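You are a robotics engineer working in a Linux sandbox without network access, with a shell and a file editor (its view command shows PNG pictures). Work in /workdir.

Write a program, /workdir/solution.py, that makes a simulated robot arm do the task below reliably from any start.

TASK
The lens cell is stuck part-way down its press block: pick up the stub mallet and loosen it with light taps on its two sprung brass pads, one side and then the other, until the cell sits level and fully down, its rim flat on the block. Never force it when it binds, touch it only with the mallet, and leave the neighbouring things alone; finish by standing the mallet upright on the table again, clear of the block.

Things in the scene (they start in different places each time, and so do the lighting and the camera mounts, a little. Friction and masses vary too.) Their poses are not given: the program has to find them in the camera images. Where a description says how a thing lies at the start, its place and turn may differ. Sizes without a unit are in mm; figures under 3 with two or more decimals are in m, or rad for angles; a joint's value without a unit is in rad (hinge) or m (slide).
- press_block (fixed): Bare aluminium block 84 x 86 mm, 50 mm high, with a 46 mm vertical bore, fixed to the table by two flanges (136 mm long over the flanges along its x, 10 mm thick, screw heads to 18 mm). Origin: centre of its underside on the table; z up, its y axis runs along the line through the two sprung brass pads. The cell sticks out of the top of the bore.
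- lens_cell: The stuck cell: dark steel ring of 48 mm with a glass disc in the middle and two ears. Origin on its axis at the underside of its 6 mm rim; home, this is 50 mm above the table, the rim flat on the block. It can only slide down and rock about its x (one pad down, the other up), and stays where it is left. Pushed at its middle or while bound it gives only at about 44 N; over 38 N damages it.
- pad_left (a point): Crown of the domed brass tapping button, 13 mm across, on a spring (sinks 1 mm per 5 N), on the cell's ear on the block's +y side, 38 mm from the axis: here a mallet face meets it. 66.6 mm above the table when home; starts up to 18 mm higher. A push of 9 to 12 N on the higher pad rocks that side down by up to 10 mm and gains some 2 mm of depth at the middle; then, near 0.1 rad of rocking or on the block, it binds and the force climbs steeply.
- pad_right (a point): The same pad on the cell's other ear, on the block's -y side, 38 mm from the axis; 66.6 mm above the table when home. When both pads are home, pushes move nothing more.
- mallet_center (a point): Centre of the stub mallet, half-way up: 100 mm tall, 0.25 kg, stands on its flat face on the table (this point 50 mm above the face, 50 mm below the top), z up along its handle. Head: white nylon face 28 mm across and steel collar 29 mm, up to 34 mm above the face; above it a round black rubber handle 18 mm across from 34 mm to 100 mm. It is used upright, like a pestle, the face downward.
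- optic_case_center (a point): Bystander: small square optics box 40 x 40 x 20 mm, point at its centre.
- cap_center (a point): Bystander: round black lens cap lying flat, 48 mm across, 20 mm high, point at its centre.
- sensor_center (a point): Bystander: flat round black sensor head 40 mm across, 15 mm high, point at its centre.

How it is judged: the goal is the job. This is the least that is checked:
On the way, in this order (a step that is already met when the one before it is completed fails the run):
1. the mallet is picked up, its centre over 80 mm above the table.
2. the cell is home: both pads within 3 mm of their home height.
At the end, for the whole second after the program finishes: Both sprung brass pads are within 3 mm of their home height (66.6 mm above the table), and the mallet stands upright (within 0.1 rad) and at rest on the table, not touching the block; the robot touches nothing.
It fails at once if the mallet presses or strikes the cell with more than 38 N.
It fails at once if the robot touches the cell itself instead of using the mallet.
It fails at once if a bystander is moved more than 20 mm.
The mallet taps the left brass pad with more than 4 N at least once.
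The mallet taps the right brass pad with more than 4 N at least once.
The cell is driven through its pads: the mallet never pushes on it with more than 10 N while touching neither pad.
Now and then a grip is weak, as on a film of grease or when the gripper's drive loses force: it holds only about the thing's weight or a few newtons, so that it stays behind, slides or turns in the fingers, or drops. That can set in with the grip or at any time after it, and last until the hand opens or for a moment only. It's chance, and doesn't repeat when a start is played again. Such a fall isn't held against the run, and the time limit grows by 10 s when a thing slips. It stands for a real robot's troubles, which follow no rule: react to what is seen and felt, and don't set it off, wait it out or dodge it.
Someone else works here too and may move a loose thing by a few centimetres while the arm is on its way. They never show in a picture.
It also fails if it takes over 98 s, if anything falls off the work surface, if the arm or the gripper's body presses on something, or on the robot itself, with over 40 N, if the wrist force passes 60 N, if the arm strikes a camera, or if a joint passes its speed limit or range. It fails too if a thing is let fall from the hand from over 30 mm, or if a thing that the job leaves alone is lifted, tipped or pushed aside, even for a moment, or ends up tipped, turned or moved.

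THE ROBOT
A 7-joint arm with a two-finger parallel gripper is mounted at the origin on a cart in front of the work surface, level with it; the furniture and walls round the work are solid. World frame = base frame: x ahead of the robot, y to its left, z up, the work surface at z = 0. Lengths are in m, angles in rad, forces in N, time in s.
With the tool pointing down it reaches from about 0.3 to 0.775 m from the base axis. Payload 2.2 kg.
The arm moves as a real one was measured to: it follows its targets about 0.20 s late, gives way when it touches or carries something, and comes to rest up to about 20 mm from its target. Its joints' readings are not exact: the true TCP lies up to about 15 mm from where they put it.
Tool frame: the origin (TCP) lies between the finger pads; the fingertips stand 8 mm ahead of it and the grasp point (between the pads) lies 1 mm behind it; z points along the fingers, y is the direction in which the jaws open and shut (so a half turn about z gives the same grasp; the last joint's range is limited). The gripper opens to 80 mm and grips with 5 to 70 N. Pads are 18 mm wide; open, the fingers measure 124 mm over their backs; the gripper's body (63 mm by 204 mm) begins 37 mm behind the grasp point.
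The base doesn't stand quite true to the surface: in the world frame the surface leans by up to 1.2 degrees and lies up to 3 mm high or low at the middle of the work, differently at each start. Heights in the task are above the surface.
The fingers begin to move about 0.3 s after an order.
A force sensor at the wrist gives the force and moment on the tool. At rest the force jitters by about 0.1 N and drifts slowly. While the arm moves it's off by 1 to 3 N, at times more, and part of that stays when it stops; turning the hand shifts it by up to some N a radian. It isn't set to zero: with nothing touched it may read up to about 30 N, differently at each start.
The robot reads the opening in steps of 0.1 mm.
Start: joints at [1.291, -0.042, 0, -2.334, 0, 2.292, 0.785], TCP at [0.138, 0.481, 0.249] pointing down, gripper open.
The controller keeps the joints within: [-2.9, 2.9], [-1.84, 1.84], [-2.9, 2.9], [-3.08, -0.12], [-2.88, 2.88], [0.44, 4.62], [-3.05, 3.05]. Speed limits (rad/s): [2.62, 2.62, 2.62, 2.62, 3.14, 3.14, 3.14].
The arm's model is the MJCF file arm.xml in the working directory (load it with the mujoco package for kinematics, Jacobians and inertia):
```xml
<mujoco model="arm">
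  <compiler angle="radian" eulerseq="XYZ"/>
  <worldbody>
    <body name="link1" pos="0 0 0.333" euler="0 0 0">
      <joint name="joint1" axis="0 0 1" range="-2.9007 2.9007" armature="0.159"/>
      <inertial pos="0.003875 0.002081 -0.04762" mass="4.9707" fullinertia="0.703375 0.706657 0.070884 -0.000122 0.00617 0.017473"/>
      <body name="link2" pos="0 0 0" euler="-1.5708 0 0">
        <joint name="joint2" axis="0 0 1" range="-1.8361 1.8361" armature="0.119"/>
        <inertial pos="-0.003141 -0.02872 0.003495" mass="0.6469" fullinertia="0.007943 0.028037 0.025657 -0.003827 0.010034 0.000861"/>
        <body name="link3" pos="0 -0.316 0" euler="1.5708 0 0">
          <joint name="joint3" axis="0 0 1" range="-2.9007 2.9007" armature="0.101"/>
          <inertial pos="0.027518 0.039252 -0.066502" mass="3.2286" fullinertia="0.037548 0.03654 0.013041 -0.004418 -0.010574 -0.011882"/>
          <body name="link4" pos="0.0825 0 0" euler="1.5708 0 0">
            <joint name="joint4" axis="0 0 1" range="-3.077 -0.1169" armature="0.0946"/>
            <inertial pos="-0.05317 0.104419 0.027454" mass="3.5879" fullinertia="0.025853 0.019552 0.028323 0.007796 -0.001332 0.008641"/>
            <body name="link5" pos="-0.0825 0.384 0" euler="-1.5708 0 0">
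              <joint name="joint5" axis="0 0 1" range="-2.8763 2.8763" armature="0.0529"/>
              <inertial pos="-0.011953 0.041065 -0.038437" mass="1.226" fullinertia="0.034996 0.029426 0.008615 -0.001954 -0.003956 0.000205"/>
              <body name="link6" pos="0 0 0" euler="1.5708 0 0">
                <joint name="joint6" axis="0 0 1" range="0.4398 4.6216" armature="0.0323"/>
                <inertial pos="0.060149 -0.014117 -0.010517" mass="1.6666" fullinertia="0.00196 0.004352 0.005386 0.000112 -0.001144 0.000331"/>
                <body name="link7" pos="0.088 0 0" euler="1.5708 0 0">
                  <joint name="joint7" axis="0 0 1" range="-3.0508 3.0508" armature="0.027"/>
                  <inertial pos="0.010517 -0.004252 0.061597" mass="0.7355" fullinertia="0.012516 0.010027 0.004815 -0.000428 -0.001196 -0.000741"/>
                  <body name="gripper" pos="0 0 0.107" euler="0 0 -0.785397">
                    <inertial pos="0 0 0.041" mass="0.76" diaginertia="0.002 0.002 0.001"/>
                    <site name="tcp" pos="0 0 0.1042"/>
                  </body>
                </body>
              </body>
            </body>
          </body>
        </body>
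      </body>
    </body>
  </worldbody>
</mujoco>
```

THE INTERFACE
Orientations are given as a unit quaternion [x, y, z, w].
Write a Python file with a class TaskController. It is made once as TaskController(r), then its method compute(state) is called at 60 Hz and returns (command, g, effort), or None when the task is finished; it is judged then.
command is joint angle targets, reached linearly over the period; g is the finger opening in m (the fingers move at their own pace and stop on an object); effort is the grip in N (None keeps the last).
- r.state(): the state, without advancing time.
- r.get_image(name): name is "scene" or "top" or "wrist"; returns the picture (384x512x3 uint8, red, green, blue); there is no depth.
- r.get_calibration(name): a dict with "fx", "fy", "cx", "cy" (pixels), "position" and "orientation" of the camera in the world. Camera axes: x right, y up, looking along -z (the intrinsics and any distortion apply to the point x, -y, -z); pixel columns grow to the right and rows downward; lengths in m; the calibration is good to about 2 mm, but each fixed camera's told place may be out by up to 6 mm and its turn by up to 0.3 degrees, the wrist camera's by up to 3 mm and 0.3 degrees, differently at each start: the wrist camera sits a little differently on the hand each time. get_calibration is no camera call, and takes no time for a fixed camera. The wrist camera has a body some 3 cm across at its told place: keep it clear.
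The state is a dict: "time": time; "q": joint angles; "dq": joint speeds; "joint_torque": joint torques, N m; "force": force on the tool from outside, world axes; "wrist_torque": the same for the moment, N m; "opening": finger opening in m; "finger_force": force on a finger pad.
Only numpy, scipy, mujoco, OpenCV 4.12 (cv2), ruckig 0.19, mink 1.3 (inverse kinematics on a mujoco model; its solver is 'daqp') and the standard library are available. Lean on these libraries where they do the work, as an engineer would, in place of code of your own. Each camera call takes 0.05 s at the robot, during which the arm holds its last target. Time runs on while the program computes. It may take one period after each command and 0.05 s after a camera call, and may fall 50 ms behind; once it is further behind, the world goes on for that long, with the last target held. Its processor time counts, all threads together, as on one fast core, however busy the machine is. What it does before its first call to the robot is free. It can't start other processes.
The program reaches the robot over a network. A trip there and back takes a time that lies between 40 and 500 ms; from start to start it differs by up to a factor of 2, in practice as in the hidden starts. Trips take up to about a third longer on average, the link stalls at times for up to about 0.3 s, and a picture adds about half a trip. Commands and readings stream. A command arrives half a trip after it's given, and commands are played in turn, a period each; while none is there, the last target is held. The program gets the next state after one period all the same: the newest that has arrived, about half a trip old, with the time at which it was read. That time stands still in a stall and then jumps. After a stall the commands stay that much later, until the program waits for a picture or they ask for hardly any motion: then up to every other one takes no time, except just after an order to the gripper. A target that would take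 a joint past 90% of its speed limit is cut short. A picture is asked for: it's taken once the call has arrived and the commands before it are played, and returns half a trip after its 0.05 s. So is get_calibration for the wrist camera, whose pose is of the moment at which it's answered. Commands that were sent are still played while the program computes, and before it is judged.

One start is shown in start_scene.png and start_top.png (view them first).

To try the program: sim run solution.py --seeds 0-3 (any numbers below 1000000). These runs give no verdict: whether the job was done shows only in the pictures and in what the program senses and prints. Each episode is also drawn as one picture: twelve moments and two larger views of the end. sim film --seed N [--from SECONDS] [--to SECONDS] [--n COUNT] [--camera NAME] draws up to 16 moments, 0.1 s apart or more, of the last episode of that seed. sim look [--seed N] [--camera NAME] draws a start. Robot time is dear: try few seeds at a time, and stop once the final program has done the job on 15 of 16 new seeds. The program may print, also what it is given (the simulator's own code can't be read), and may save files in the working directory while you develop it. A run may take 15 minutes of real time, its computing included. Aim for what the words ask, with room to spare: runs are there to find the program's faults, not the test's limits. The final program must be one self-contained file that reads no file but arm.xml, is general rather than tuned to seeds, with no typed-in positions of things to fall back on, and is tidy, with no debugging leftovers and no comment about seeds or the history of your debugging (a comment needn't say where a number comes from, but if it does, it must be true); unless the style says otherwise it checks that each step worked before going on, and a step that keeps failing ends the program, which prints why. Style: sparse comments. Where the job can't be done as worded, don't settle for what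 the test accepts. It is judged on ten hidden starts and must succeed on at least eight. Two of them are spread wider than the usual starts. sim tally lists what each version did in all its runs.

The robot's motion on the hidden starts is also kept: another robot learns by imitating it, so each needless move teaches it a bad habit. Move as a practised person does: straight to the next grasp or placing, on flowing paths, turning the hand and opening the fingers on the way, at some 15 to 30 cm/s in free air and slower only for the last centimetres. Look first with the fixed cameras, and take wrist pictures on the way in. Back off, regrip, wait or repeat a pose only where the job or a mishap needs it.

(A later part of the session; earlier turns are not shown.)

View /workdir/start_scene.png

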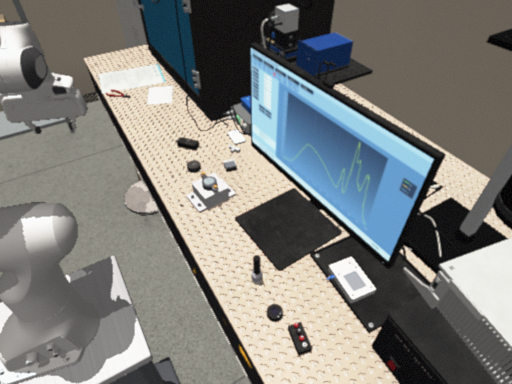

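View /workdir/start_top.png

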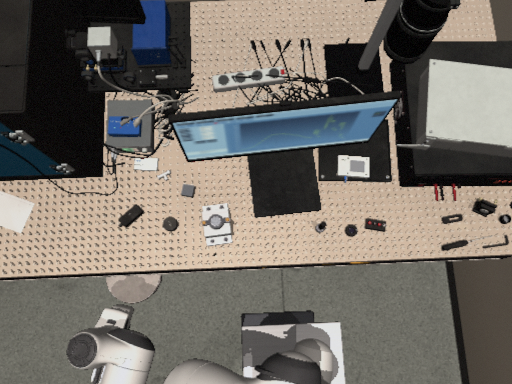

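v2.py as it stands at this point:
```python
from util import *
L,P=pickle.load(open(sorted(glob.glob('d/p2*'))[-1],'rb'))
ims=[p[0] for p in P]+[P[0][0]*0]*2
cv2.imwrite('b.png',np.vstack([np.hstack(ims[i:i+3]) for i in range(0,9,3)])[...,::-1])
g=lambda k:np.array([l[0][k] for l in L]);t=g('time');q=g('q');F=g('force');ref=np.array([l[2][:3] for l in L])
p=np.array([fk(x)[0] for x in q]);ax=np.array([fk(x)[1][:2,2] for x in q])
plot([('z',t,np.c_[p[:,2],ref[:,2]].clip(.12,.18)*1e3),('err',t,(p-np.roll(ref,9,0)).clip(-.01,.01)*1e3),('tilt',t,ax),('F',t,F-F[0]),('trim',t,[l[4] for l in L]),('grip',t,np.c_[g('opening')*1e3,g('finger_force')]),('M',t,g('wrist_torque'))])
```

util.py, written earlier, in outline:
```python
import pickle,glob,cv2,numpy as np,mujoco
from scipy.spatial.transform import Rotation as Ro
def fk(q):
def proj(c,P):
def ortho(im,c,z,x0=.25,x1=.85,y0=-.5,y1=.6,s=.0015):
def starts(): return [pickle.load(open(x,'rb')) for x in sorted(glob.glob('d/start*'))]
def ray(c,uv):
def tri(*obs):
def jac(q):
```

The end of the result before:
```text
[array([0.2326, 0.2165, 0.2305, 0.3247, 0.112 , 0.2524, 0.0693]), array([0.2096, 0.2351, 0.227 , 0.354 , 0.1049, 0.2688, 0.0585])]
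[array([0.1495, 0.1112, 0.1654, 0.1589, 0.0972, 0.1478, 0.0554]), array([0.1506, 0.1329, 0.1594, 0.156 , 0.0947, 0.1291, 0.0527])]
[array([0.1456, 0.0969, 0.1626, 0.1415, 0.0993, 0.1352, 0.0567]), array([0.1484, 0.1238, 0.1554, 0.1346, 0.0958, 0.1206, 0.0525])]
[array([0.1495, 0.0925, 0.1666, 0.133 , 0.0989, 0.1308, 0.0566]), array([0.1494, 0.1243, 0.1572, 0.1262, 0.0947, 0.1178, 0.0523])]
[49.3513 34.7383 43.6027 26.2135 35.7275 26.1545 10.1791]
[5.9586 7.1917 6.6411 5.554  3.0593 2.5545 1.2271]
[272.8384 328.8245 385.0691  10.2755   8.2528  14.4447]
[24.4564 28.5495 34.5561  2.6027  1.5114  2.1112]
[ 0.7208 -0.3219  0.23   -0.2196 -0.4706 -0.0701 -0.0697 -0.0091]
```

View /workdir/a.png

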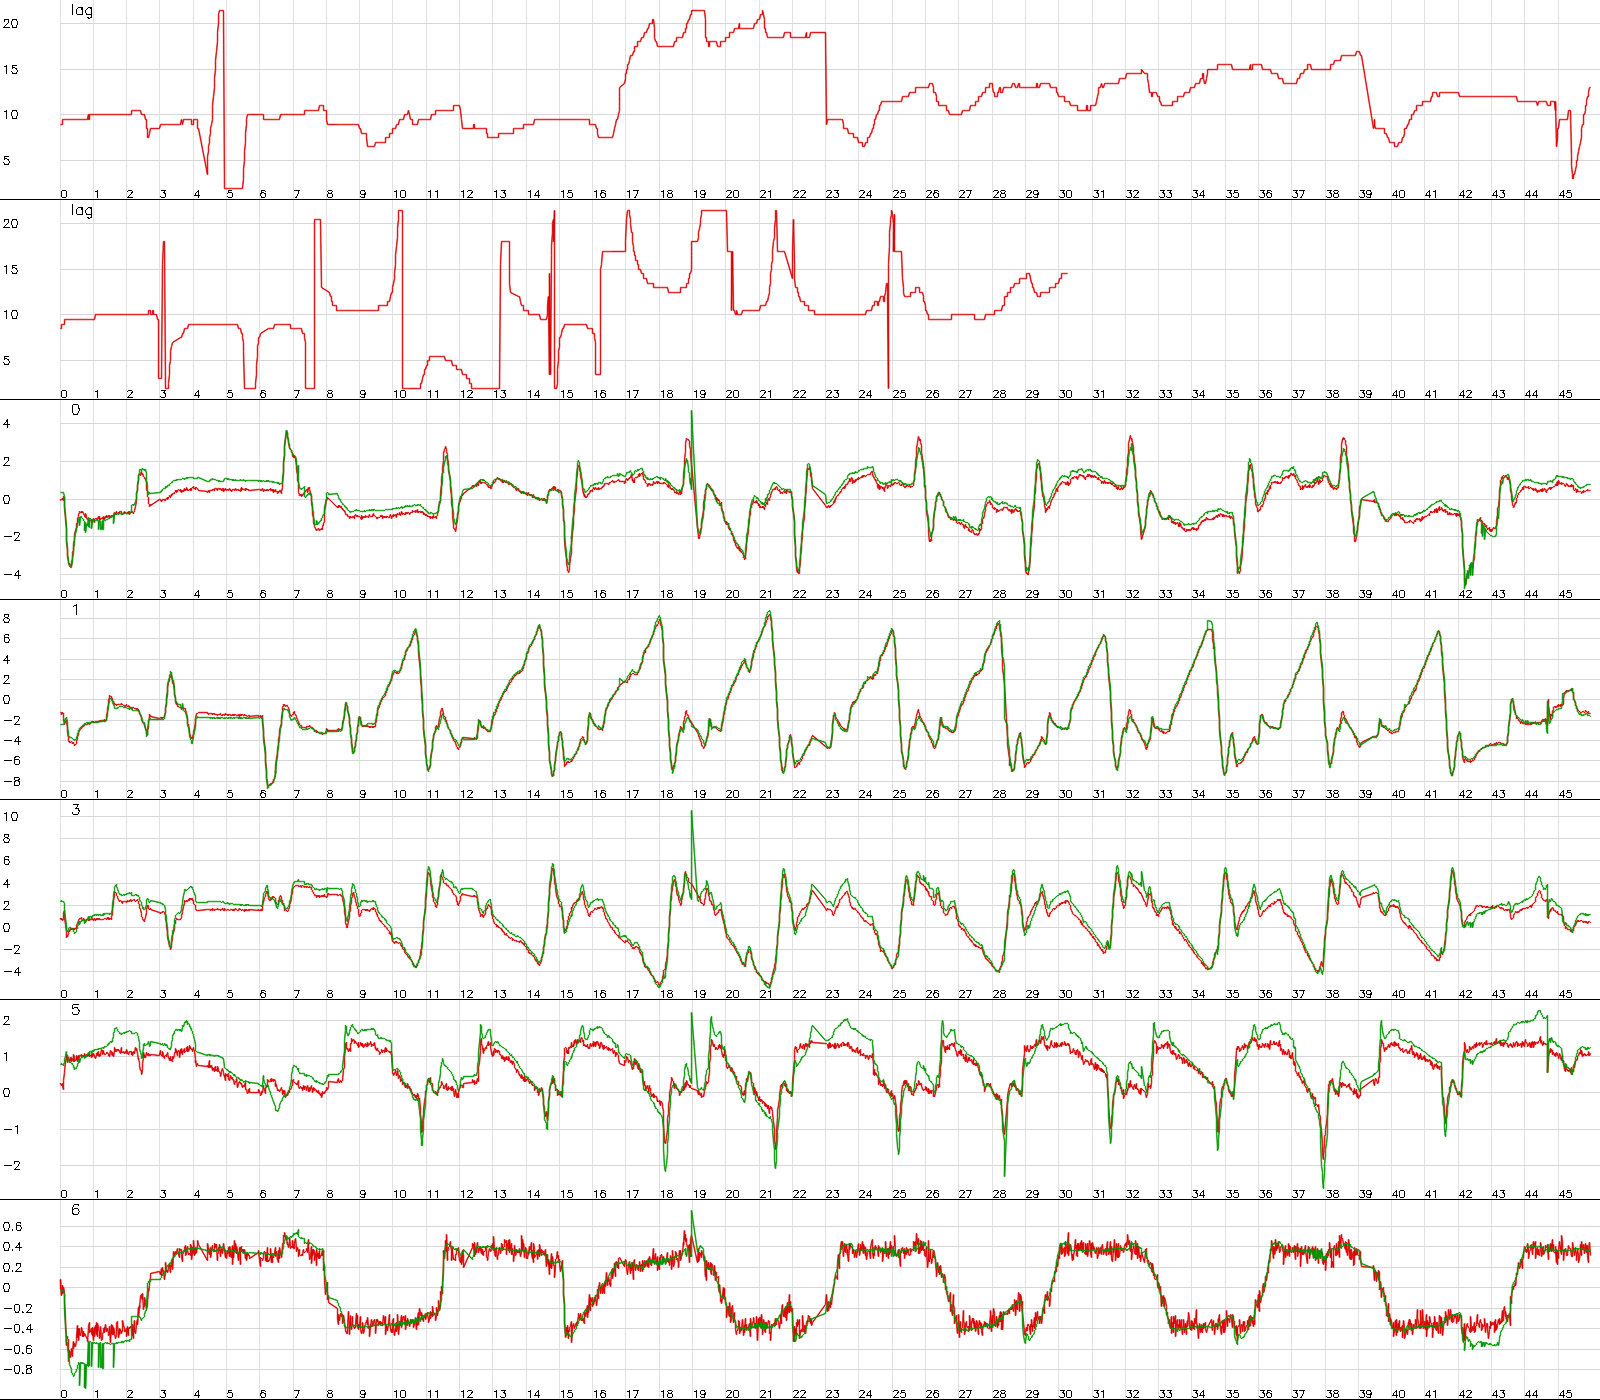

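```bash
cd /workdir; sed -e '1a def jac(q):\n    dd.qpos[:]=q;mujoco.mj_kinematics(m,dd);mujoco.mj_comPos(m,dd);J=np.zeros((6,7));mujoco.mj_jacBody(m,dd,J[:3],J[3:],m.body("gripper").id);return J' id3.py > id4.py; cat >> id4.py <<'E'
x0=np.r_[40,30,50,25,35,25,10,4,6,5,5,3,2,1,400,400,400,15,15,15,37,37,37,2,2,2,np.zeros(8)]
t,q,dq,u,T,Js,ok=D[0]
acc=savgol_filter(dq,9,2,deriv=1,delta=1/60,axis=0);Mi=[]
for a,b in zip(q,acc):
    dd.qpos[:]=a;mujoco.mj_forward(m,dd);r=np.zeros(7);mujoco.mj_mulM(m,dd,r,b);Mi.append(r)
Fr=As[0]@x0-np.array(Mi)
for j in range(7):
    k=ok&(abs(dq[:,j])>.015);A=np.c_[np.sign(dq[k,j]),np.ones(k.sum())];x,res,*_=np.linalg.lstsq(A,Fr[k,j]);print(j,x,np.sqrt(res/k.sum()),Js[k,2,j].mean())
E
python id4.py
```

```text
[array([0.1901, 0.1429, 0.1593, 0.1788, 0.0694, 0.0765, 0.0729]), array([0.1102, 0.1836, 0.1148, 0.1643, 0.0552, 0.0921, 0.057 ])]
[array([0.0956, 0.0713, 0.0968, 0.118 , 0.0557, 0.0582, 0.0536]), array([0.0816, 0.1241, 0.0768, 0.1043, 0.0554, 0.0615, 0.0528])]
[array([0.0881, 0.0691, 0.0915, 0.1109, 0.0544, 0.0552, 0.0531]), array([0.0804, 0.1145, 0.0759, 0.096 , 0.0545, 0.0587, 0.052 ])]
[array([0.0873, 0.0691, 0.0918, 0.1073, 0.0545, 0.0546, 0.0533]), array([0.0749, 0.1137, 0.0752, 0.0935, 0.0544, 0.0587, 0.0519])]
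[39.327  29.2532 50.4729 24.8211 35.633  24.994   9.9761]
[5.0579 7.0073 6.1885 5.8608 3.6367 2.4835 1.2589]
[403.3867 402.3694 400.8836  14.3365  15.2811  14.8337]
[36.7122 34.4332 35.1888  1.8156  1.8694  1.9098]
[ 0.5484 -0.3885  0.1554 -0.2965 -0.3755 -0.0284 -0.0288 -0.0079]
0 [0.9328 0.2479] [0.1499] 0.0
1 [ 1.2673 -2.1592] [0.1813] -0.5477324161287908
2 [0.7973 0.2212] [0.0787] -3.823067279546076e-05
3 [0.9046 1.4131] [0.1937] 0.40045416746111673
4 [0.9075 0.0275] [0.0597] -9.397122767893472e-05
5 [0.6523 0.4293] [0.0434] 0.086570718099141
6 [0.4228 0.0058] [0.0462] 1.1003865520133991e-20
```

```bash
cd /workdir; cat >> v2.py <<'E'
Fz=F[:,2]-np.median(F[(t>7)&(t<9),2]);from scipy.ndimage import label,uniform_filter1d
Fs=uniform_filter1d(Fz,3);lab,n=label(Fs>2)
for i in range(1,n+1):
    k=np.where(lab==i)[0]
    if len(k)<30:continue
    print(round(t[k[0]],1),np.array([p[k[np.argmax(Fs[k]>f)],2]*1e3 for f in (2,4,6,8,9,10,11,12,13,14,15,16,17)]).round(1),round(p[k,2].min()*1e3,1),Fs[k].max().round(1),'leave',(p[k[Fs[k]>4][-1],2]*1e3).round(1))
z=lambda im,u,v:cv2.resize(((im[v-100:v+100,u-100:u+100]/255.)**.5*255).astype('u1'),None,fx=4,fy=4,interpolation=cv2.INTER_CUBIC)
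cv2.imwrite('b.png',np.hstack([z(P[1][0],195,280),z(P[3][0],195,280)])[...,::-1])
E
python v2.py
```

View /workdir/b.png

```text
0.4 [237.4 222.  237.4 237.4 237.4 237.4 237.4 237.4 237.4 237.4 237.4 237.4 237.4] 210.9 4.0 leave 222.0
1.5 [207.3 166.7 207.3 207.3 207.3 207.3 207.3 207.3 207.3 207.3 207.3 207.3 207.3] 75.8 4.8 leave 155.4
Traceback (most recent call last):
  File "/workdir/v2.py", line 13, in <module>
    print(round(t[k[0]],1),np.array([p[k[np.argmax(Fs[k]>f)],2]*1e3 for f in (2,4,6,8,9,10,11,12,13,14,15,16,17)]).round(1),round(p[k,2].min()*1e3,1),Fs[k].max().round(1),'leave',(p[k[Fs[k]>4][-1],2]*1e3).round(1))
                                                                                                                                                                                      ~~~~~~~~~~^^^^
IndexError: index -1 is out of bounds for axis 0 with size 0
```

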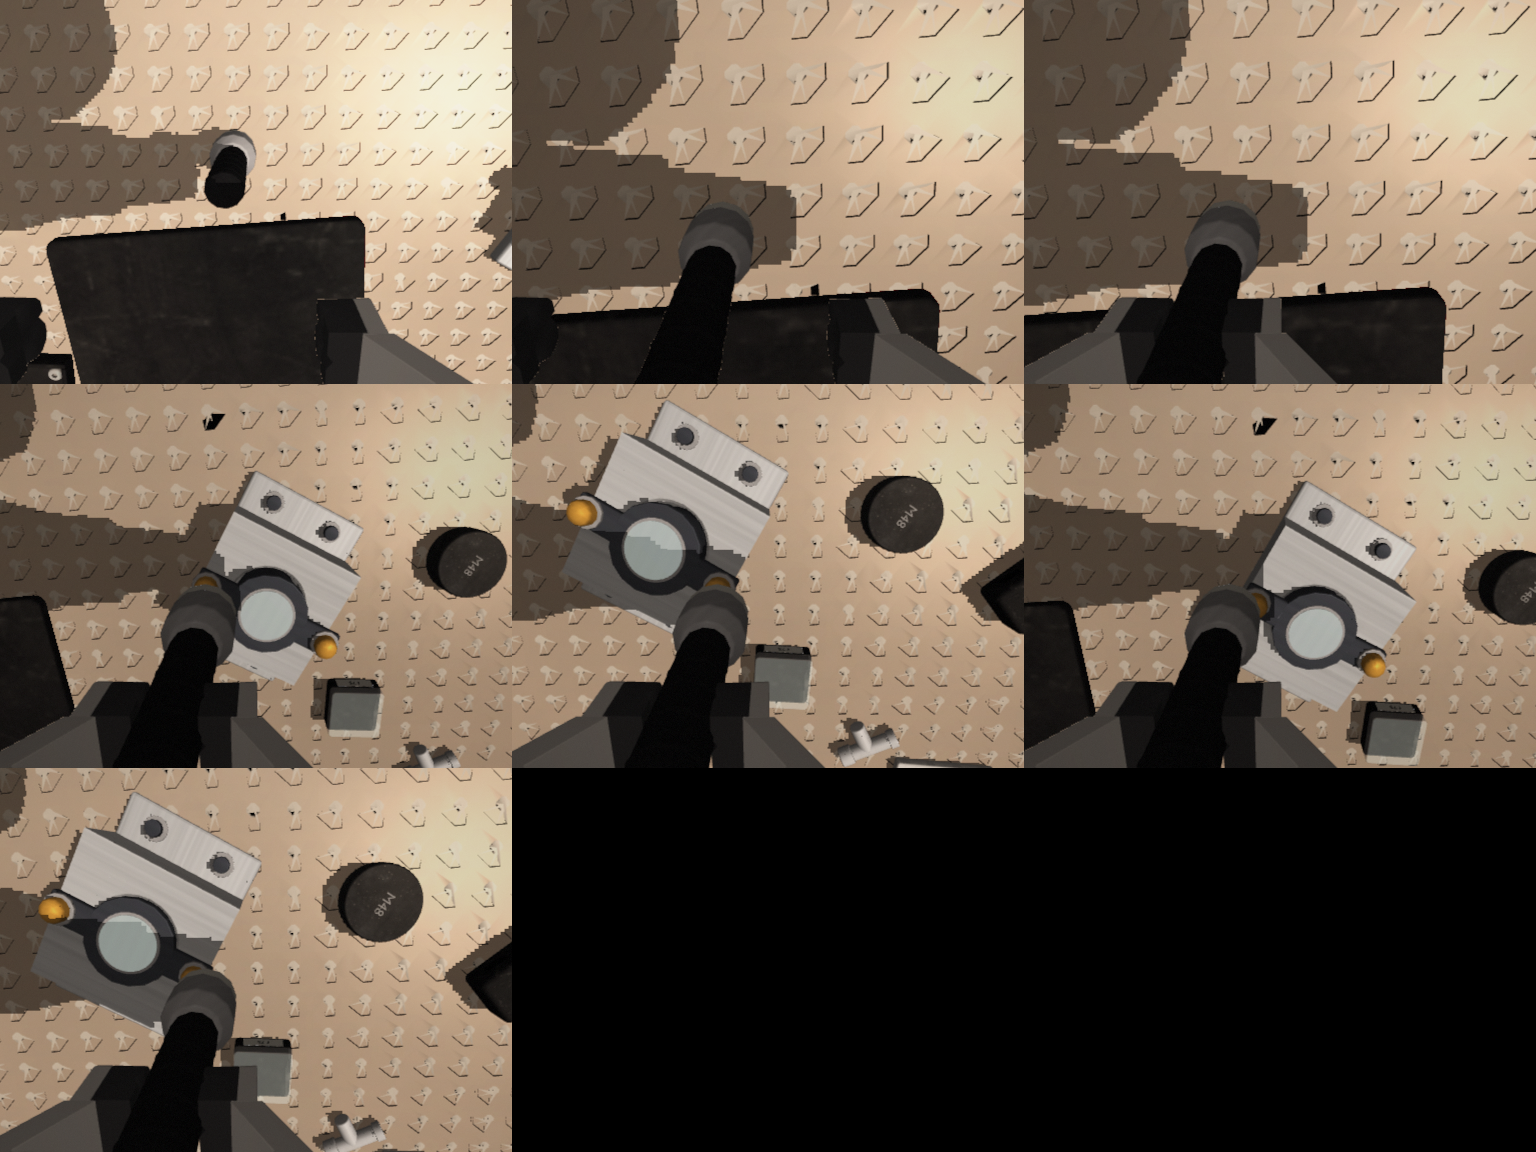

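```bash
cd /workdir; sed -i 's/if len(k)<30:continue/if len(k)<30 or t[k[0]]<8:continue/' v2.py; python v2.py
```

View /workdir/b.png

```text
9.5 [155.2 154.9 154.5 153.9 153.7 151.1 150.  149.2 148.7 148.4 147.8 147.6 147.2] 146.9 18.1 leave 150.1
13.0 [160.  159.2 158.2 156.5 155.1 150.6 149.2 148.7 148.1 147.7 147.2 146.7 146.5] 146.2 18.0 leave 149.2
16.3 [155.9 155.3 154.5 152.8 150.9 147.8 145.7 144.7 144.  143.8 143.3 142.9 142.6] 141.5 20.7 leave 145.5
19.9 [155.2 154.2 153.8 152.3 151.3 150.3 144.2 143.3 143.  142.8 142.5 142.3 141.9] 141.2 19.8 leave 145.2
23.7 [150.8 150.2 149.7 148.5 147.6 145.8 142.2 141.7 141.5 141.4 141.2 140.9 140.6] 140.3 18.2 leave 143.3
26.9 [149.6 149.1 148.6 148.1 147.3 143.9 143.6 143.3 143.  142.8 142.4 142.2 141.9] 141.6 18.5 leave 145.3
30.3 [143.9 143.5 143.  142.5 142.3 142.1 141.8 141.6 141.3 141.1 140.8 140.6 140.3] 139.8 19.1 leave 143.4
33.4 [145.6 145.2 144.8 144.3 144.  143.7 143.4 143.2 142.9 142.6 142.4 142.2 141.9] 141.4 19.0 leave 145.2
36.7 [144.  143.5 142.9 142.5 142.3 142.  141.8 141.6 141.4 141.2 140.9 140.7 140.5] 139.7 19.2 leave 143.3
40.2 [145.6 145.2 144.7 144.2 143.9 143.7 143.4 143.2 142.9 142.7 142.4 142.1 141.8] 141.6 18.2 leave 144.9
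44.8 [74.5 74.4 74.4 74.5 74.5 74.5 74.5 74.5 74.5 74.5 74.5 74.5 74.5] 67.2 8.0 leave 74.3
```

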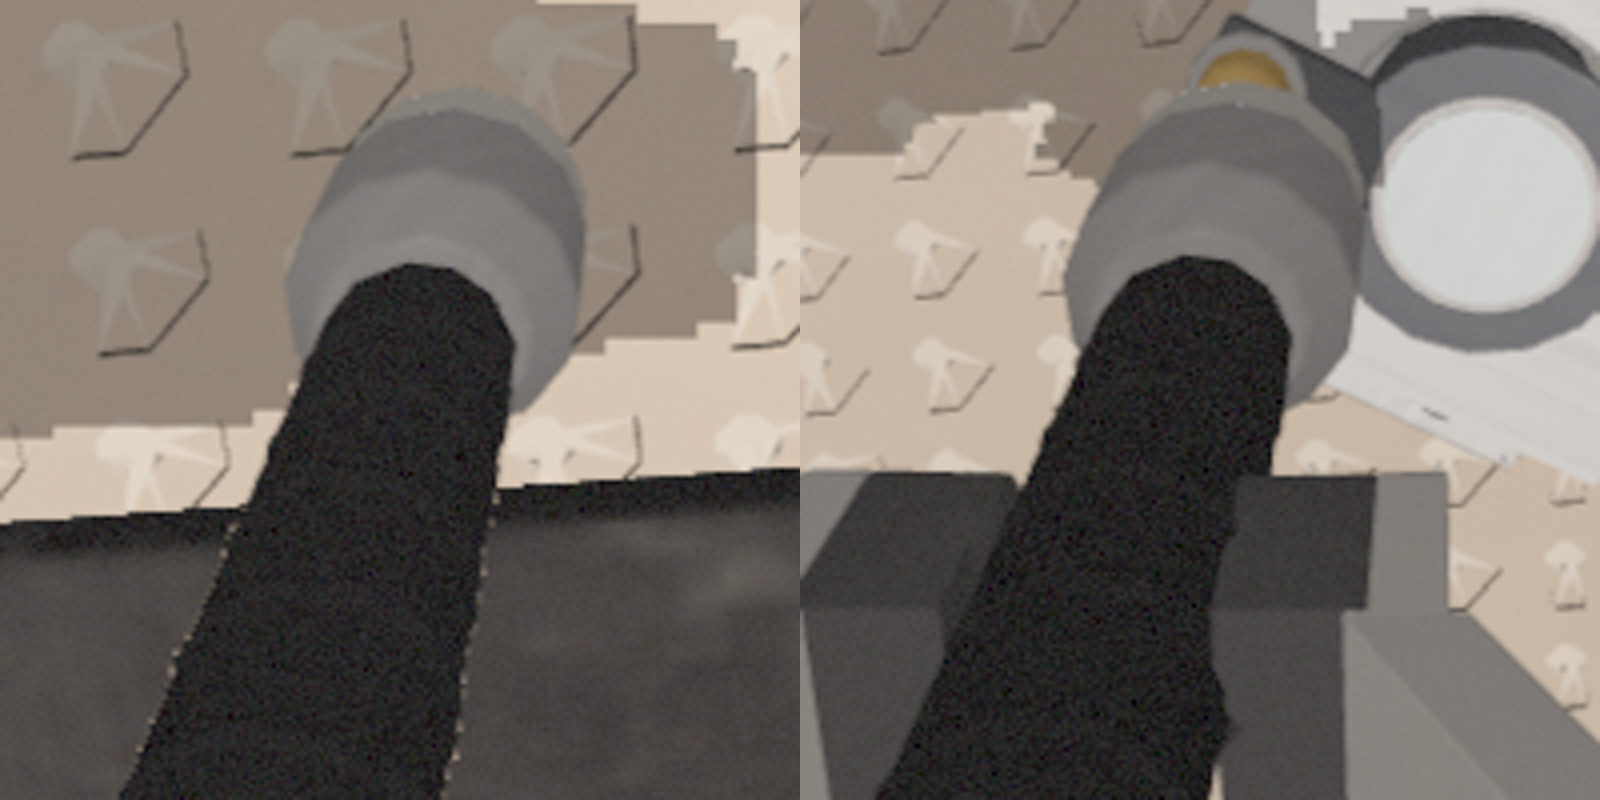

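```bash
cd /workdir; cat > part_head.py <<'E'
"""Seat a stuck lens cell by tapping its two brass pads in turn with the stub mallet."""
from collections import deque

import cv2
import mink
import mujoco
import numpy as np
import ruckig
from scipy import ndimage
from scipy.optimize import least_squares
from scipy.spatial.transform import Rotation

cv2.setNumThreads(1)

DT = 1 / 60
UP = np.array([0.0, 0.0, 1.0])
WORK_AREA = (0.33, 0.70), (-0.45, 0.55)

PAD_SPAN = 0.076
PAD_RADIUS = 0.0065
PAD_START_HEIGHT = 0.076
RING_RADIUS = 0.020
HEAD_RADIUS = 0.0145
HANDLE_RADIUS = 0.0087
NECK_HEIGHT = 0.036
MALLET_HEIGHT = 0.100
E
cat > part_vision.py <<'E'


def unit(v):
    return v / (np.linalg.norm(v, axis=-1, keepdims=True) + 1e-12)


def heading(angle):
    return np.stack([np.cos(angle), np.sin(angle), np.zeros_like(angle)], -1)


def grid(xs, ys, z, step):
    x, y = np.meshgrid(np.arange(*xs, step), np.arange(*ys, step), indexing="ij")
    return np.stack([x, y, np.full_like(x, z)], -1)


def sample(image, pixels):
    return ndimage.map_coordinates(image, [pixels[..., 1], pixels[..., 0]], order=1, mode="nearest")


class View:
    """A picture with the camera that took it."""

    def __init__(self, image, calibration, position=None, rotation=None):
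        self.focal = np.array([calibration["fx"], calibration["fy"]])
        self.centre = np.array([calibration["cx"], calibration["cy"]])
        self.size = np.array(image.shape[1::-1])
        self.position = np.array(calibration["position"]) if position is None else position
        self.rotation = Rotation.from_quat(calibration["orientation"]).as_matrix() if rotation is None else rotation
        rgb = cv2.GaussianBlur(image.astype(np.float32), (0, 0), 0.6)
        self.light = np.log(cv2.cvtColor(rgb, cv2.COLOR_RGB2GRAY) + 6)
        self.brass = np.log((np.minimum(rgb[..., 0], 1.5 * rgb[..., 1]) + 10) / (rgb[..., 2] + 10))

    def project(self, points):
        local = (points - self.position) @ self.rotation * [1, -1, -1]
        return self.centre + self.focal * local[..., :2] / np.maximum(local[..., 2:], 1e-3)

    def ray(self, pixel):
        x, y = (pixel - self.centre) / self.focal
        return unit(self.rotation @ [x, -y, -1])

    def shows(self, pixels, margin=2):
        return np.all((pixels > margin) & (pixels < self.size - 1 - margin), -1)

    def scale(self, points):
        return self.focal[0] / np.linalg.norm(points - self.position, axis=-1)


def brass_pair(view, pads, reach):
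    """Pixel centres of the two pads, sought within `reach` of where they are expected."""
    scale = view.scale(pads).mean()
    radius = PAD_RADIUS * scale
    spots = cv2.GaussianBlur(view.brass, (0, 0), radius / 2) - cv2.GaussianBlur(view.brass, (0, 0), 1.5 * radius)

    def around(size):
        return grid((-size, size + 0.5), (-size, size + 0.5), 0, 1.0)[..., :2].reshape(-1, 2)

    pairs = view.project(pads) + around(round(reach * scale))[:, None]
    loose = cv2.dilate(spots, np.ones((int(radius) | 1,) * 2))
    found = []
    for pixel in pairs[sample(loose, pairs).min(1).argmax()]:
        near = pixel + around(round(radius))
        pixel = near[sample(spots, near).argmax()]
        if sample(spots, pixel[None])[0] < 0.06 or not view.shows(pixel, radius):
            return None
        near = pixel + around(round(1.6 * radius))
        brass = sample(view.brass, near)
        floor, peak = np.percentile(brass, [50, 97])
        weight = np.clip((brass - floor) / (peak - floor) - 0.3, 0, 0.3)
        found.append(weight @ near / weight.sum())
    return np.array(found)


def survey_pads(top, scene):
    """Both pad crowns from the fixed cameras: two brass spots astride a dark ring."""
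    centres = grid(*WORK_AREA, PAD_START_HEIGHT, 0.003).reshape(-1, 1, 3)
    spokes = heading(np.arange(8) * np.pi / 4)
    ring = sample(top.light, top.project(centres - 0.008 * UP + RING_RADIUS * spokes))
    block = sample(top.light, top.project(centres - 0.02 * UP + 0.034 * spokes))
    contrast = np.median(block, 1) - np.sort(ring, 1)[:, -2]
    likely = np.argsort(contrast)[-1500:]
    ears = heading(np.arange(36) * np.pi / 36)[:, None] * [[PAD_SPAN / 2], [-PAD_SPAN / 2]]
    pairs = centres[likely, None] + ears
    brass = sample(top.brass, top.project(pairs)).min(2) - np.median(sample(top.brass, top.project(centres)))
    score = brass + 0.3 * np.minimum(contrast[likely, None], 0.5)
    guess = pairs.reshape(-1, 2, 3)[score.argmax()]
    above, aside = brass_pair(top, guess, 0.004), brass_pair(scene, guess, 0.025)
    if above is None:
        return None
    if aside is None:
        return guess
    pads = []
    for a, b in zip(above, aside):
        rays = np.array([top.ray(a), scene.ray(b)])
        depths = np.linalg.lstsq(rays.T * [1, -1], scene.position - top.position, rcond=None)[0]
        pads.append((top.position + scene.position + depths @ rays) / 2)
    return np.array(pads)


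def measure_pads(view, pads):
    """Both pad crowns from one close picture; their known spacing gives the range."""
    pixels = brass_pair(view, pads, 0.03)
    if pixels is None:
        return None
    rays = np.array([view.ray(p) for p in pixels])
    rise = np.clip(pads[0, 2] - pads[1, 2], -0.008, 0.008)

    def misfit(depths):
        span = depths[0] * rays[0] - depths[1] * rays[1]
        return 1e3 * (np.linalg.norm(span) - PAD_SPAN), 1e3 * (span[2] - rise)

    depths = least_squares(misfit, np.linalg.norm(pads - view.position, axis=1), method="lm").x
    seen = view.position + depths[:, None] * rays + 0.002 * UP
    return seen if np.abs(seen - pads).max() < 0.035 else None


def handle_outline(view, face, axis):
    """Pixels round the mallet's black handle and their outward normals, for any batch of poses."""
    side = unit(np.cross(axis, view.position - face))
    front = np.cross(side, axis)
    front = front * np.where(np.sum(axis * (view.position - face), -1, keepdims=True) > NECK_HEIGHT, 1, -1)
    arc, flank = np.linspace(0, np.pi, 9), np.linspace(NECK_HEIGHT, MALLET_HEIGHT, 10)[1:-1]
    angle = np.r_[arc, np.full(8, np.pi), arc + np.pi, np.zeros(8)][:, None]
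    height = np.r_[np.full(9, NECK_HEIGHT), flank, np.full(9, MALLET_HEIGHT), flank[::-1]][:, None]
    face, axis, side, front = (v[..., None, :] for v in (face, axis, side, front))
    pixels = view.project(face + height * axis + HANDLE_RADIUS * (np.cos(angle) * side + np.sin(angle) * front))
    along = unit(np.roll(pixels, -1, -2) - pixels) + unit(pixels - np.roll(pixels, 1, -2))
    normals = unit(along[..., ::-1] * [1, -1])
    return pixels, normals * np.sign(np.sum(normals * (pixels - pixels.mean(-2, keepdims=True)), -1, keepdims=True))


def mallet_score(view, face, axis):
    """Near 1 where the picture shows a black handle rising from a lighter head."""
    pixels, normals = handle_outline(view, face, axis)
    step = normals * np.maximum(0.0025 * view.scale(face), 1.4)[..., None, None]
    inside, outside = sample(view.light, pixels - step), sample(view.light, pixels + step)
    edge = np.where(view.shows(pixels), np.clip((outside - inside) / 0.5, -1, 1), 0.4)
    return 0.65 * edge.mean(-1) + 0.35 * edge[..., :9].mean(-1)


def fit_handle(view, pose, start, spread):
    """Refine the parameters of pose(parameters) -> (face, axis) against the handle's edges."""
    best = np.array(start, float)
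    for reach in (7, 3):
        pixels, normals = handle_outline(view, *pose(best))
        offsets = np.arange(-reach, reach + 0.1, 0.5)
        lines = pixels[:, None] + offsets[:, None] * normals[:, None]
        inner, outer = (np.exp(sample(view.light, lines + s * normals[:, None])) for s in (-1, 1))
        black = np.exp(np.median(sample(view.light, pixels - 5 * normals)))
        jump = (outer - inner) / (inner + black)
        edges = lines[np.arange(len(lines)), jump.argmax(1)]
        weight = np.clip(jump.max(1) / 0.4, 0, 1) * view.shows(pixels, reach)

        def misfit(p):
            gaps = np.sum((handle_outline(view, *pose(p))[0] - edges) * normals, 1)
            return np.r_[weight * gaps, 0.5 * (p - start) / spread]

        best = least_squares(misfit, best, loss="soft_l1", f_scale=0.5, x_scale=spread, ftol=1e-3).x
    return best


def survey_mallet(views):
    """Foot of the upright mallet from the fixed cameras."""
    feet = grid(*WORK_AREA, 0.0, 0.003)
    scores = np.zeros((len(views), *feet.shape[:2]))
    for view, score in zip(views, scores):
        light = sample(view.light, view.project(feet + 0.07 * UP))
        dark = light < ndimage.maximum_filter(light, 15) - 0.6
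        score[dark] = mallet_score(view, feet[dark], UP)
    agreed = ndimage.maximum_filter(scores, (1, 11, 11)).mean(0) + 0.1 * scores.max(0)
    best = feet.reshape(-1, 3)[agreed.argmax()]
    near = np.abs(feet - best).max(-1) < 0.016
    return np.mean([feet[near][score[near].argmax()] for score in scores], 0) if agreed.max() > 0.6 else None


def measure_mallet(view, guess, reach):
    """Foot of the upright mallet from a close picture."""
    feet = (guess + grid((-reach, reach), (-reach, reach), 0.0, 0.003)).reshape(-1, 3)
    handle = sample(view.light, view.project(feet[:, None] + [[0.045], [0.06]] * UP)).max(1)
    head = sample(view.light, view.project(feet + 0.028 * UP + 0.012 * unit((view.position - feet) * [1, 1, 0])))
    feet = feet[np.argsort(head - handle)[-400:]]
    foot = feet[mallet_score(view, feet, UP).argmax()]
    foot = fit_handle(view, lambda p: (p, UP), foot, np.full(3, 0.01))
    return foot if mallet_score(view, foot, UP) > 0.7 else None
E
cat > tv.py <<'E'
from util import *
exec(open('part_head.py').read()+open('part_vision.py').read())
import time
ims=[]
for i,d in enumerate(starts()):
    t0=time.time();top,sc=View(d['top'],d['top_c']),View(d['scene'],d['scene_c'])
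    p=survey_pads(top,sc);t1=time.time();f=survey_mallet([top,sc]);t2=time.time()
    print(i,p.ravel(),round(np.linalg.norm(p[0]-p[1]),4),f,np.array([mallet_score(v,f,UP) for v in (top,sc)]),'%.2f %.2f'%(t1-t0,t2-t1))
    im=cv2.resize(d['scene'],None,fx=2,fy=2)
    for x in [*p,f,f+.1*UP]:cv2.circle(im,tuple((sc.project(x)*2+1).astype(int)),2,(255,0,0),-1)
    ims.append(im[260:680,340:620])
cv2.imwrite('a.png',np.vstack([np.hstack(ims[i:i+6]) for i in range(0,18,6)])[...,::-1])
P1=pickle.load(open(sorted(glob.glob('d/p1*'))[0],'rb'))[1];P2=pickle.load(open(sorted(glob.glob('d/p2*'))[0],'rb'))[1];ims=[]
for im,c,st in P1[1:3]+P2[:3]:
    t0=time.time();v=View(im,c);f=measure_mallet(v,np.array([.46,0,0]),.08);print(f,mallet_score(v,f,UP),time.time()-t0)
    b=cv2.resize(((im/255)**.5*255).astype('u1'),None,fx=3,fy=3)
    for x in handle_outline(v,f,UP)[0]:cv2.circle(b,tuple((x*3+1.5).astype(int)),1,(255,0,0),-1)
    for h,r in [(0,.014),(.03,.0145)]:
      for x in v.project(f+h*UP+r*heading(np.arange(20)*.314)):cv2.circle(b,tuple((x*3+1.5).astype(int)),1,(0,255,0),-1)
    ims.append(b[350:,420:800])
cv2.imwrite('b.png',np.hstack(ims)[...,::-1])
for im,c,st in P1[:1]+P1[3:]:
    t0=time.time();print(measure_pads(View(im,c),np.array([[.48,.22,.078],[.52,.29,.08]])).ravel(),time.time()-t0)
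E
python tv.py
```

View /workdir/a.png

View /workdir/b.png

```text
0 [0.5649 0.31   0.0667 0.5958 0.2407 0.0669] 0.0759 [ 0.4545 -0.1245  0.    ] [0.9872 0.7399] 0.14 0.15
1 [0.4607 0.2269 0.0857 0.4005 0.1815 0.0835] 0.0755 [ 0.426  -0.0135  0.    ] [0.9672 0.9415] 0.10 0.13
2 [0.5151 0.3043 0.0787 0.4779 0.2377 0.0776] 0.0763 [0.4515 0.012  0.    ] [0.8676 0.8978] 0.10 0.15
3 [0.4908 0.2696 0.0748 0.5101 0.1965 0.0712] 0.0756 [ 0.522  -0.1755  0.    ] [1.     0.8462] 0.10 0.14
4 [0.5347 0.2699 0.0743 0.5198 0.196  0.0751] 0.0754 [ 0.48   -0.2025  0.    ] [1.     0.9638] 0.10 0.14
5 [0.618  0.252  0.0765 0.5563 0.2104 0.0758] 0.0744 [0.4545 0.03   0.    ] [1.     0.8603] 0.11 0.13
6 [0.4503 0.3187 0.0871 0.4452 0.2438 0.0873] 0.0751 [ 0.468  -0.0255  0.    ] [0.9438 0.7409] 0.10 0.12
7 [0.4989 0.2862 0.0779 0.4496 0.2279 0.0773] 0.0764 [0.435  0.0825 0.    ] [0.9939 0.9797] 0.10 0.14
8 [0.4806 0.2379 0.0735 0.4869 0.1623 0.078 ] 0.076 [ 0.45   -0.0525  0.    ] [1.     0.9213] 0.10 0.12
9 [0.5062 0.2909 0.0794 0.5246 0.2183 0.0762] 0.075 [0.462 0.063 0.   ] [0.8899 0.9051] 0.09 0.14
10 [0.5115 0.207  0.0837 0.4669 0.146  0.0816] 0.0756 [ 0.501 -0.192  0.   ] [1.     0.9977] 0.10 0.11
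11 [0.5234 0.2488 0.0654 0.4713 0.1933 0.0695] 0.0763 [0.4185 0.0315 0.    ] [0.9706 1.    ] 0.10 0.14
12 [0.5055 0.2767 0.0639 0.4523 0.2223 0.0619] 0.0762 [ 0.3735 -0.186   0.    ] [0.9984 0.9748] 0.10 0.13
13 [0.5264 0.2934 0.0754 0.4726 0.2396 0.0736] 0.0761 [0.4605 0.1065 0.    ] [0.9849 0.9904] 0.09 0.13
14 [0.437  0.2374 0.0723 0.5052 0.2027 0.0699] 0.0766 [ 0.4425 -0.162   0.    ] [1.     0.9698] 0.09 0.12
15 [0.4667 0.2678 0.07   0.409  0.2182 0.0666] 0.0761 [ 0.4755 -0.1725  0.    ] [0.8279 0.8488] 0.10 0.13
16 [0.4965 0.2352 0.0812 0.4906 0.16   0.0856] 0.0756 [ 0.417 -0.087  0.   ] [0.9391 0.4679] 0.10 0.13
17 [0.4456 0.2362 0.0786 0.4366 0.1605 0.0779] 0.0763 [ 0.414 -0.15   0.   ] [0.9336 0.9871] 0.10 0.12
[ 0.4814 -0.0059 -0.0081] 1.0 0.021996021270751953
[ 0.4809 -0.0036 -0.0047] 0.98221815 0.019773483276367188
[ 0.4606  0.0046 -0.0029] 1.0 0.018885374069213867
[0.4762 0.0002 0.0061] 0.84299165 0.018198251724243164
[0.4752 0.0001 0.0071] 0.81214315 0.02058863639831543
[0.4889 0.2311 0.0809 0.5251 0.2978 0.0829] 0.013002157211303711
[0.4881 0.2321 0.0809 0.5244 0.2989 0.0829] 0.01329183578491211
[0.4878 0.2327 0.0806 0.5239 0.2995 0.0826] 0.0156400203704834
[0.487  0.2313 0.0791 0.5231 0.2981 0.0811] 0.014655113220214844
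[0.4885 0.23   0.0802 0.5248 0.2967 0.0822] 0.014955759048461914
```

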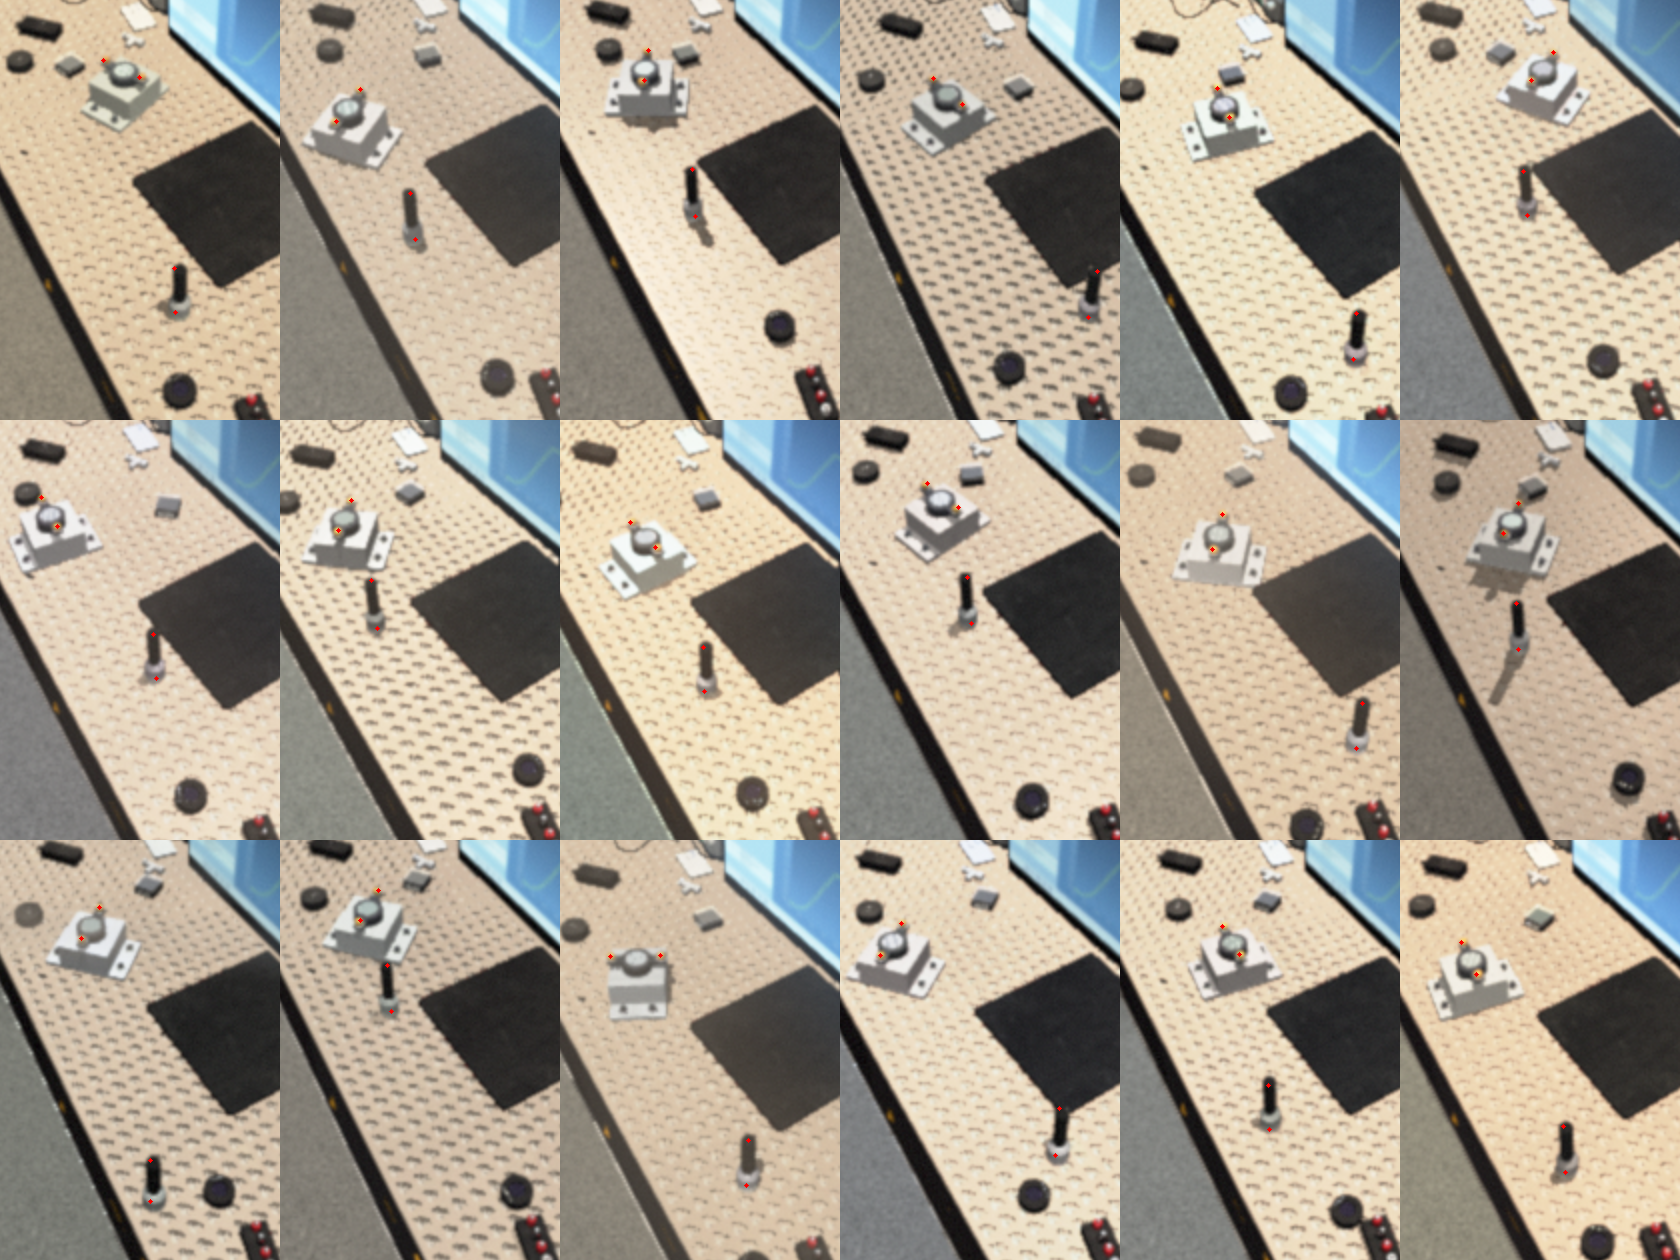

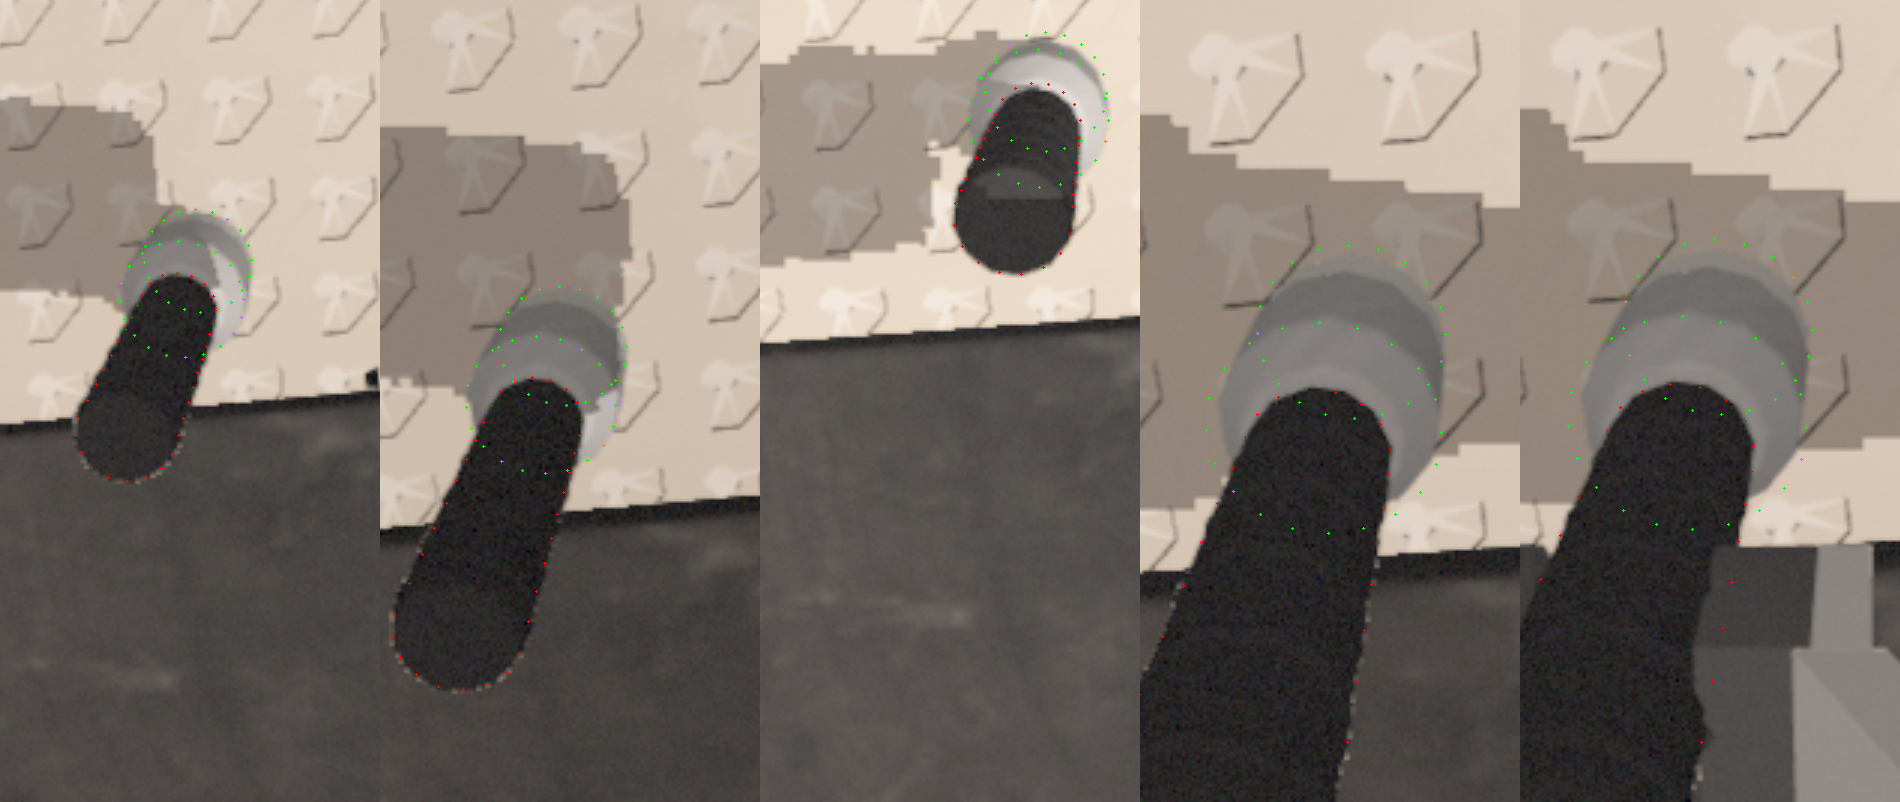

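```bash
cd /workdir; python - <<'E'
s=open('part_vision.py').read()
s=s.replace("jump = (outer - inner) / (inner + black)","jump = (outer - inner) / (0.7 * inner + 0.3 * outer + black)").replace("jump.max(1) / 0.4","jump.max(1) / 0.35")
open('part_vision.py','w').write(s)
E
cat > tv2.py <<'E'
from util import *
exec(open('part_head.py').read()+open('part_vision.py').read())
P1=pickle.load(open(sorted(glob.glob('d/p1*'))[0],'rb'))[1];P2=pickle.load(open(sorted(glob.glob('d/p2*'))[0],'rb'))[1]
V=[View(im,c) for im,c,st in P1[1:3]+P2[:3]]
for HANDLE_RADIUS in [.0088,.009,.0092]:
  for NECK_HEIGHT in [.038,.04,.042]:
    F=np.array([measure_mallet(v,np.array([.46,0,0]),.08) for v in V])*1e3;print(HANDLE_RADIUS,NECK_HEIGHT,*F.T.round(1))
E
python tv2.py
```

```text
0.0088 0.038 [480.9 479.8 460.9 477.3 476.6] [-5.7 -3.1  4.5 -0.2 -0.5] [-7.4 -3.5 -4.1  1.9  2.2]
0.0088 0.04 [479.5 478.2 460.6 477.2 476.4] [-5.1 -2.5  4.6 -0.2 -0.4] [-4.9 -1.8 -3.4  0.1  0.4]
0.0088 0.042 [478.6 476.9 460.3 477.  476.4] [-4.6 -1.9  4.7 -0.1 -0.4] [-3.5 -0.1 -2.8 -1.4 -1.4]
0.009 0.038 [481.9 480.9 461.6 478.5 478. ] [-6.2 -3.5  4.3 -0.5 -0.9] [-9.7 -5.3 -6.8 -0.2 -0.4]
0.009 0.04 [480.8 479.5 461.5 478.6 478. ] [-5.6 -3.   4.3 -0.6 -0.9] [-7.9 -3.6 -6.4 -2.3 -2.3]
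0.009 0.042 [479.6 478.3 461.2 478.7 477.7] [-5.1 -2.5  4.4 -0.6 -0.8] [-5.7 -2.3 -5.7 -4.4 -3.7]
0.0092 0.038 [483.  481.8 462.9 480.2 479.6] [-6.6 -3.9  4.  -1.1 -1.5] [-12.1  -6.7 -10.9  -3.1  -3.2]
0.0092 0.04 [482.  480.7 462.5 480.3 480. ] [-6.2 -3.5  4.1 -1.1 -1.6] [-10.6  -5.3  -9.7  -5.4  -6. ]
0.0092 0.042 [480.9 480.1 462.3 480.2 479.4] [-5.7 -3.2  4.1 -1.1 -1.3] [-8.6 -4.9 -9.2 -7.2 -6.7]
```

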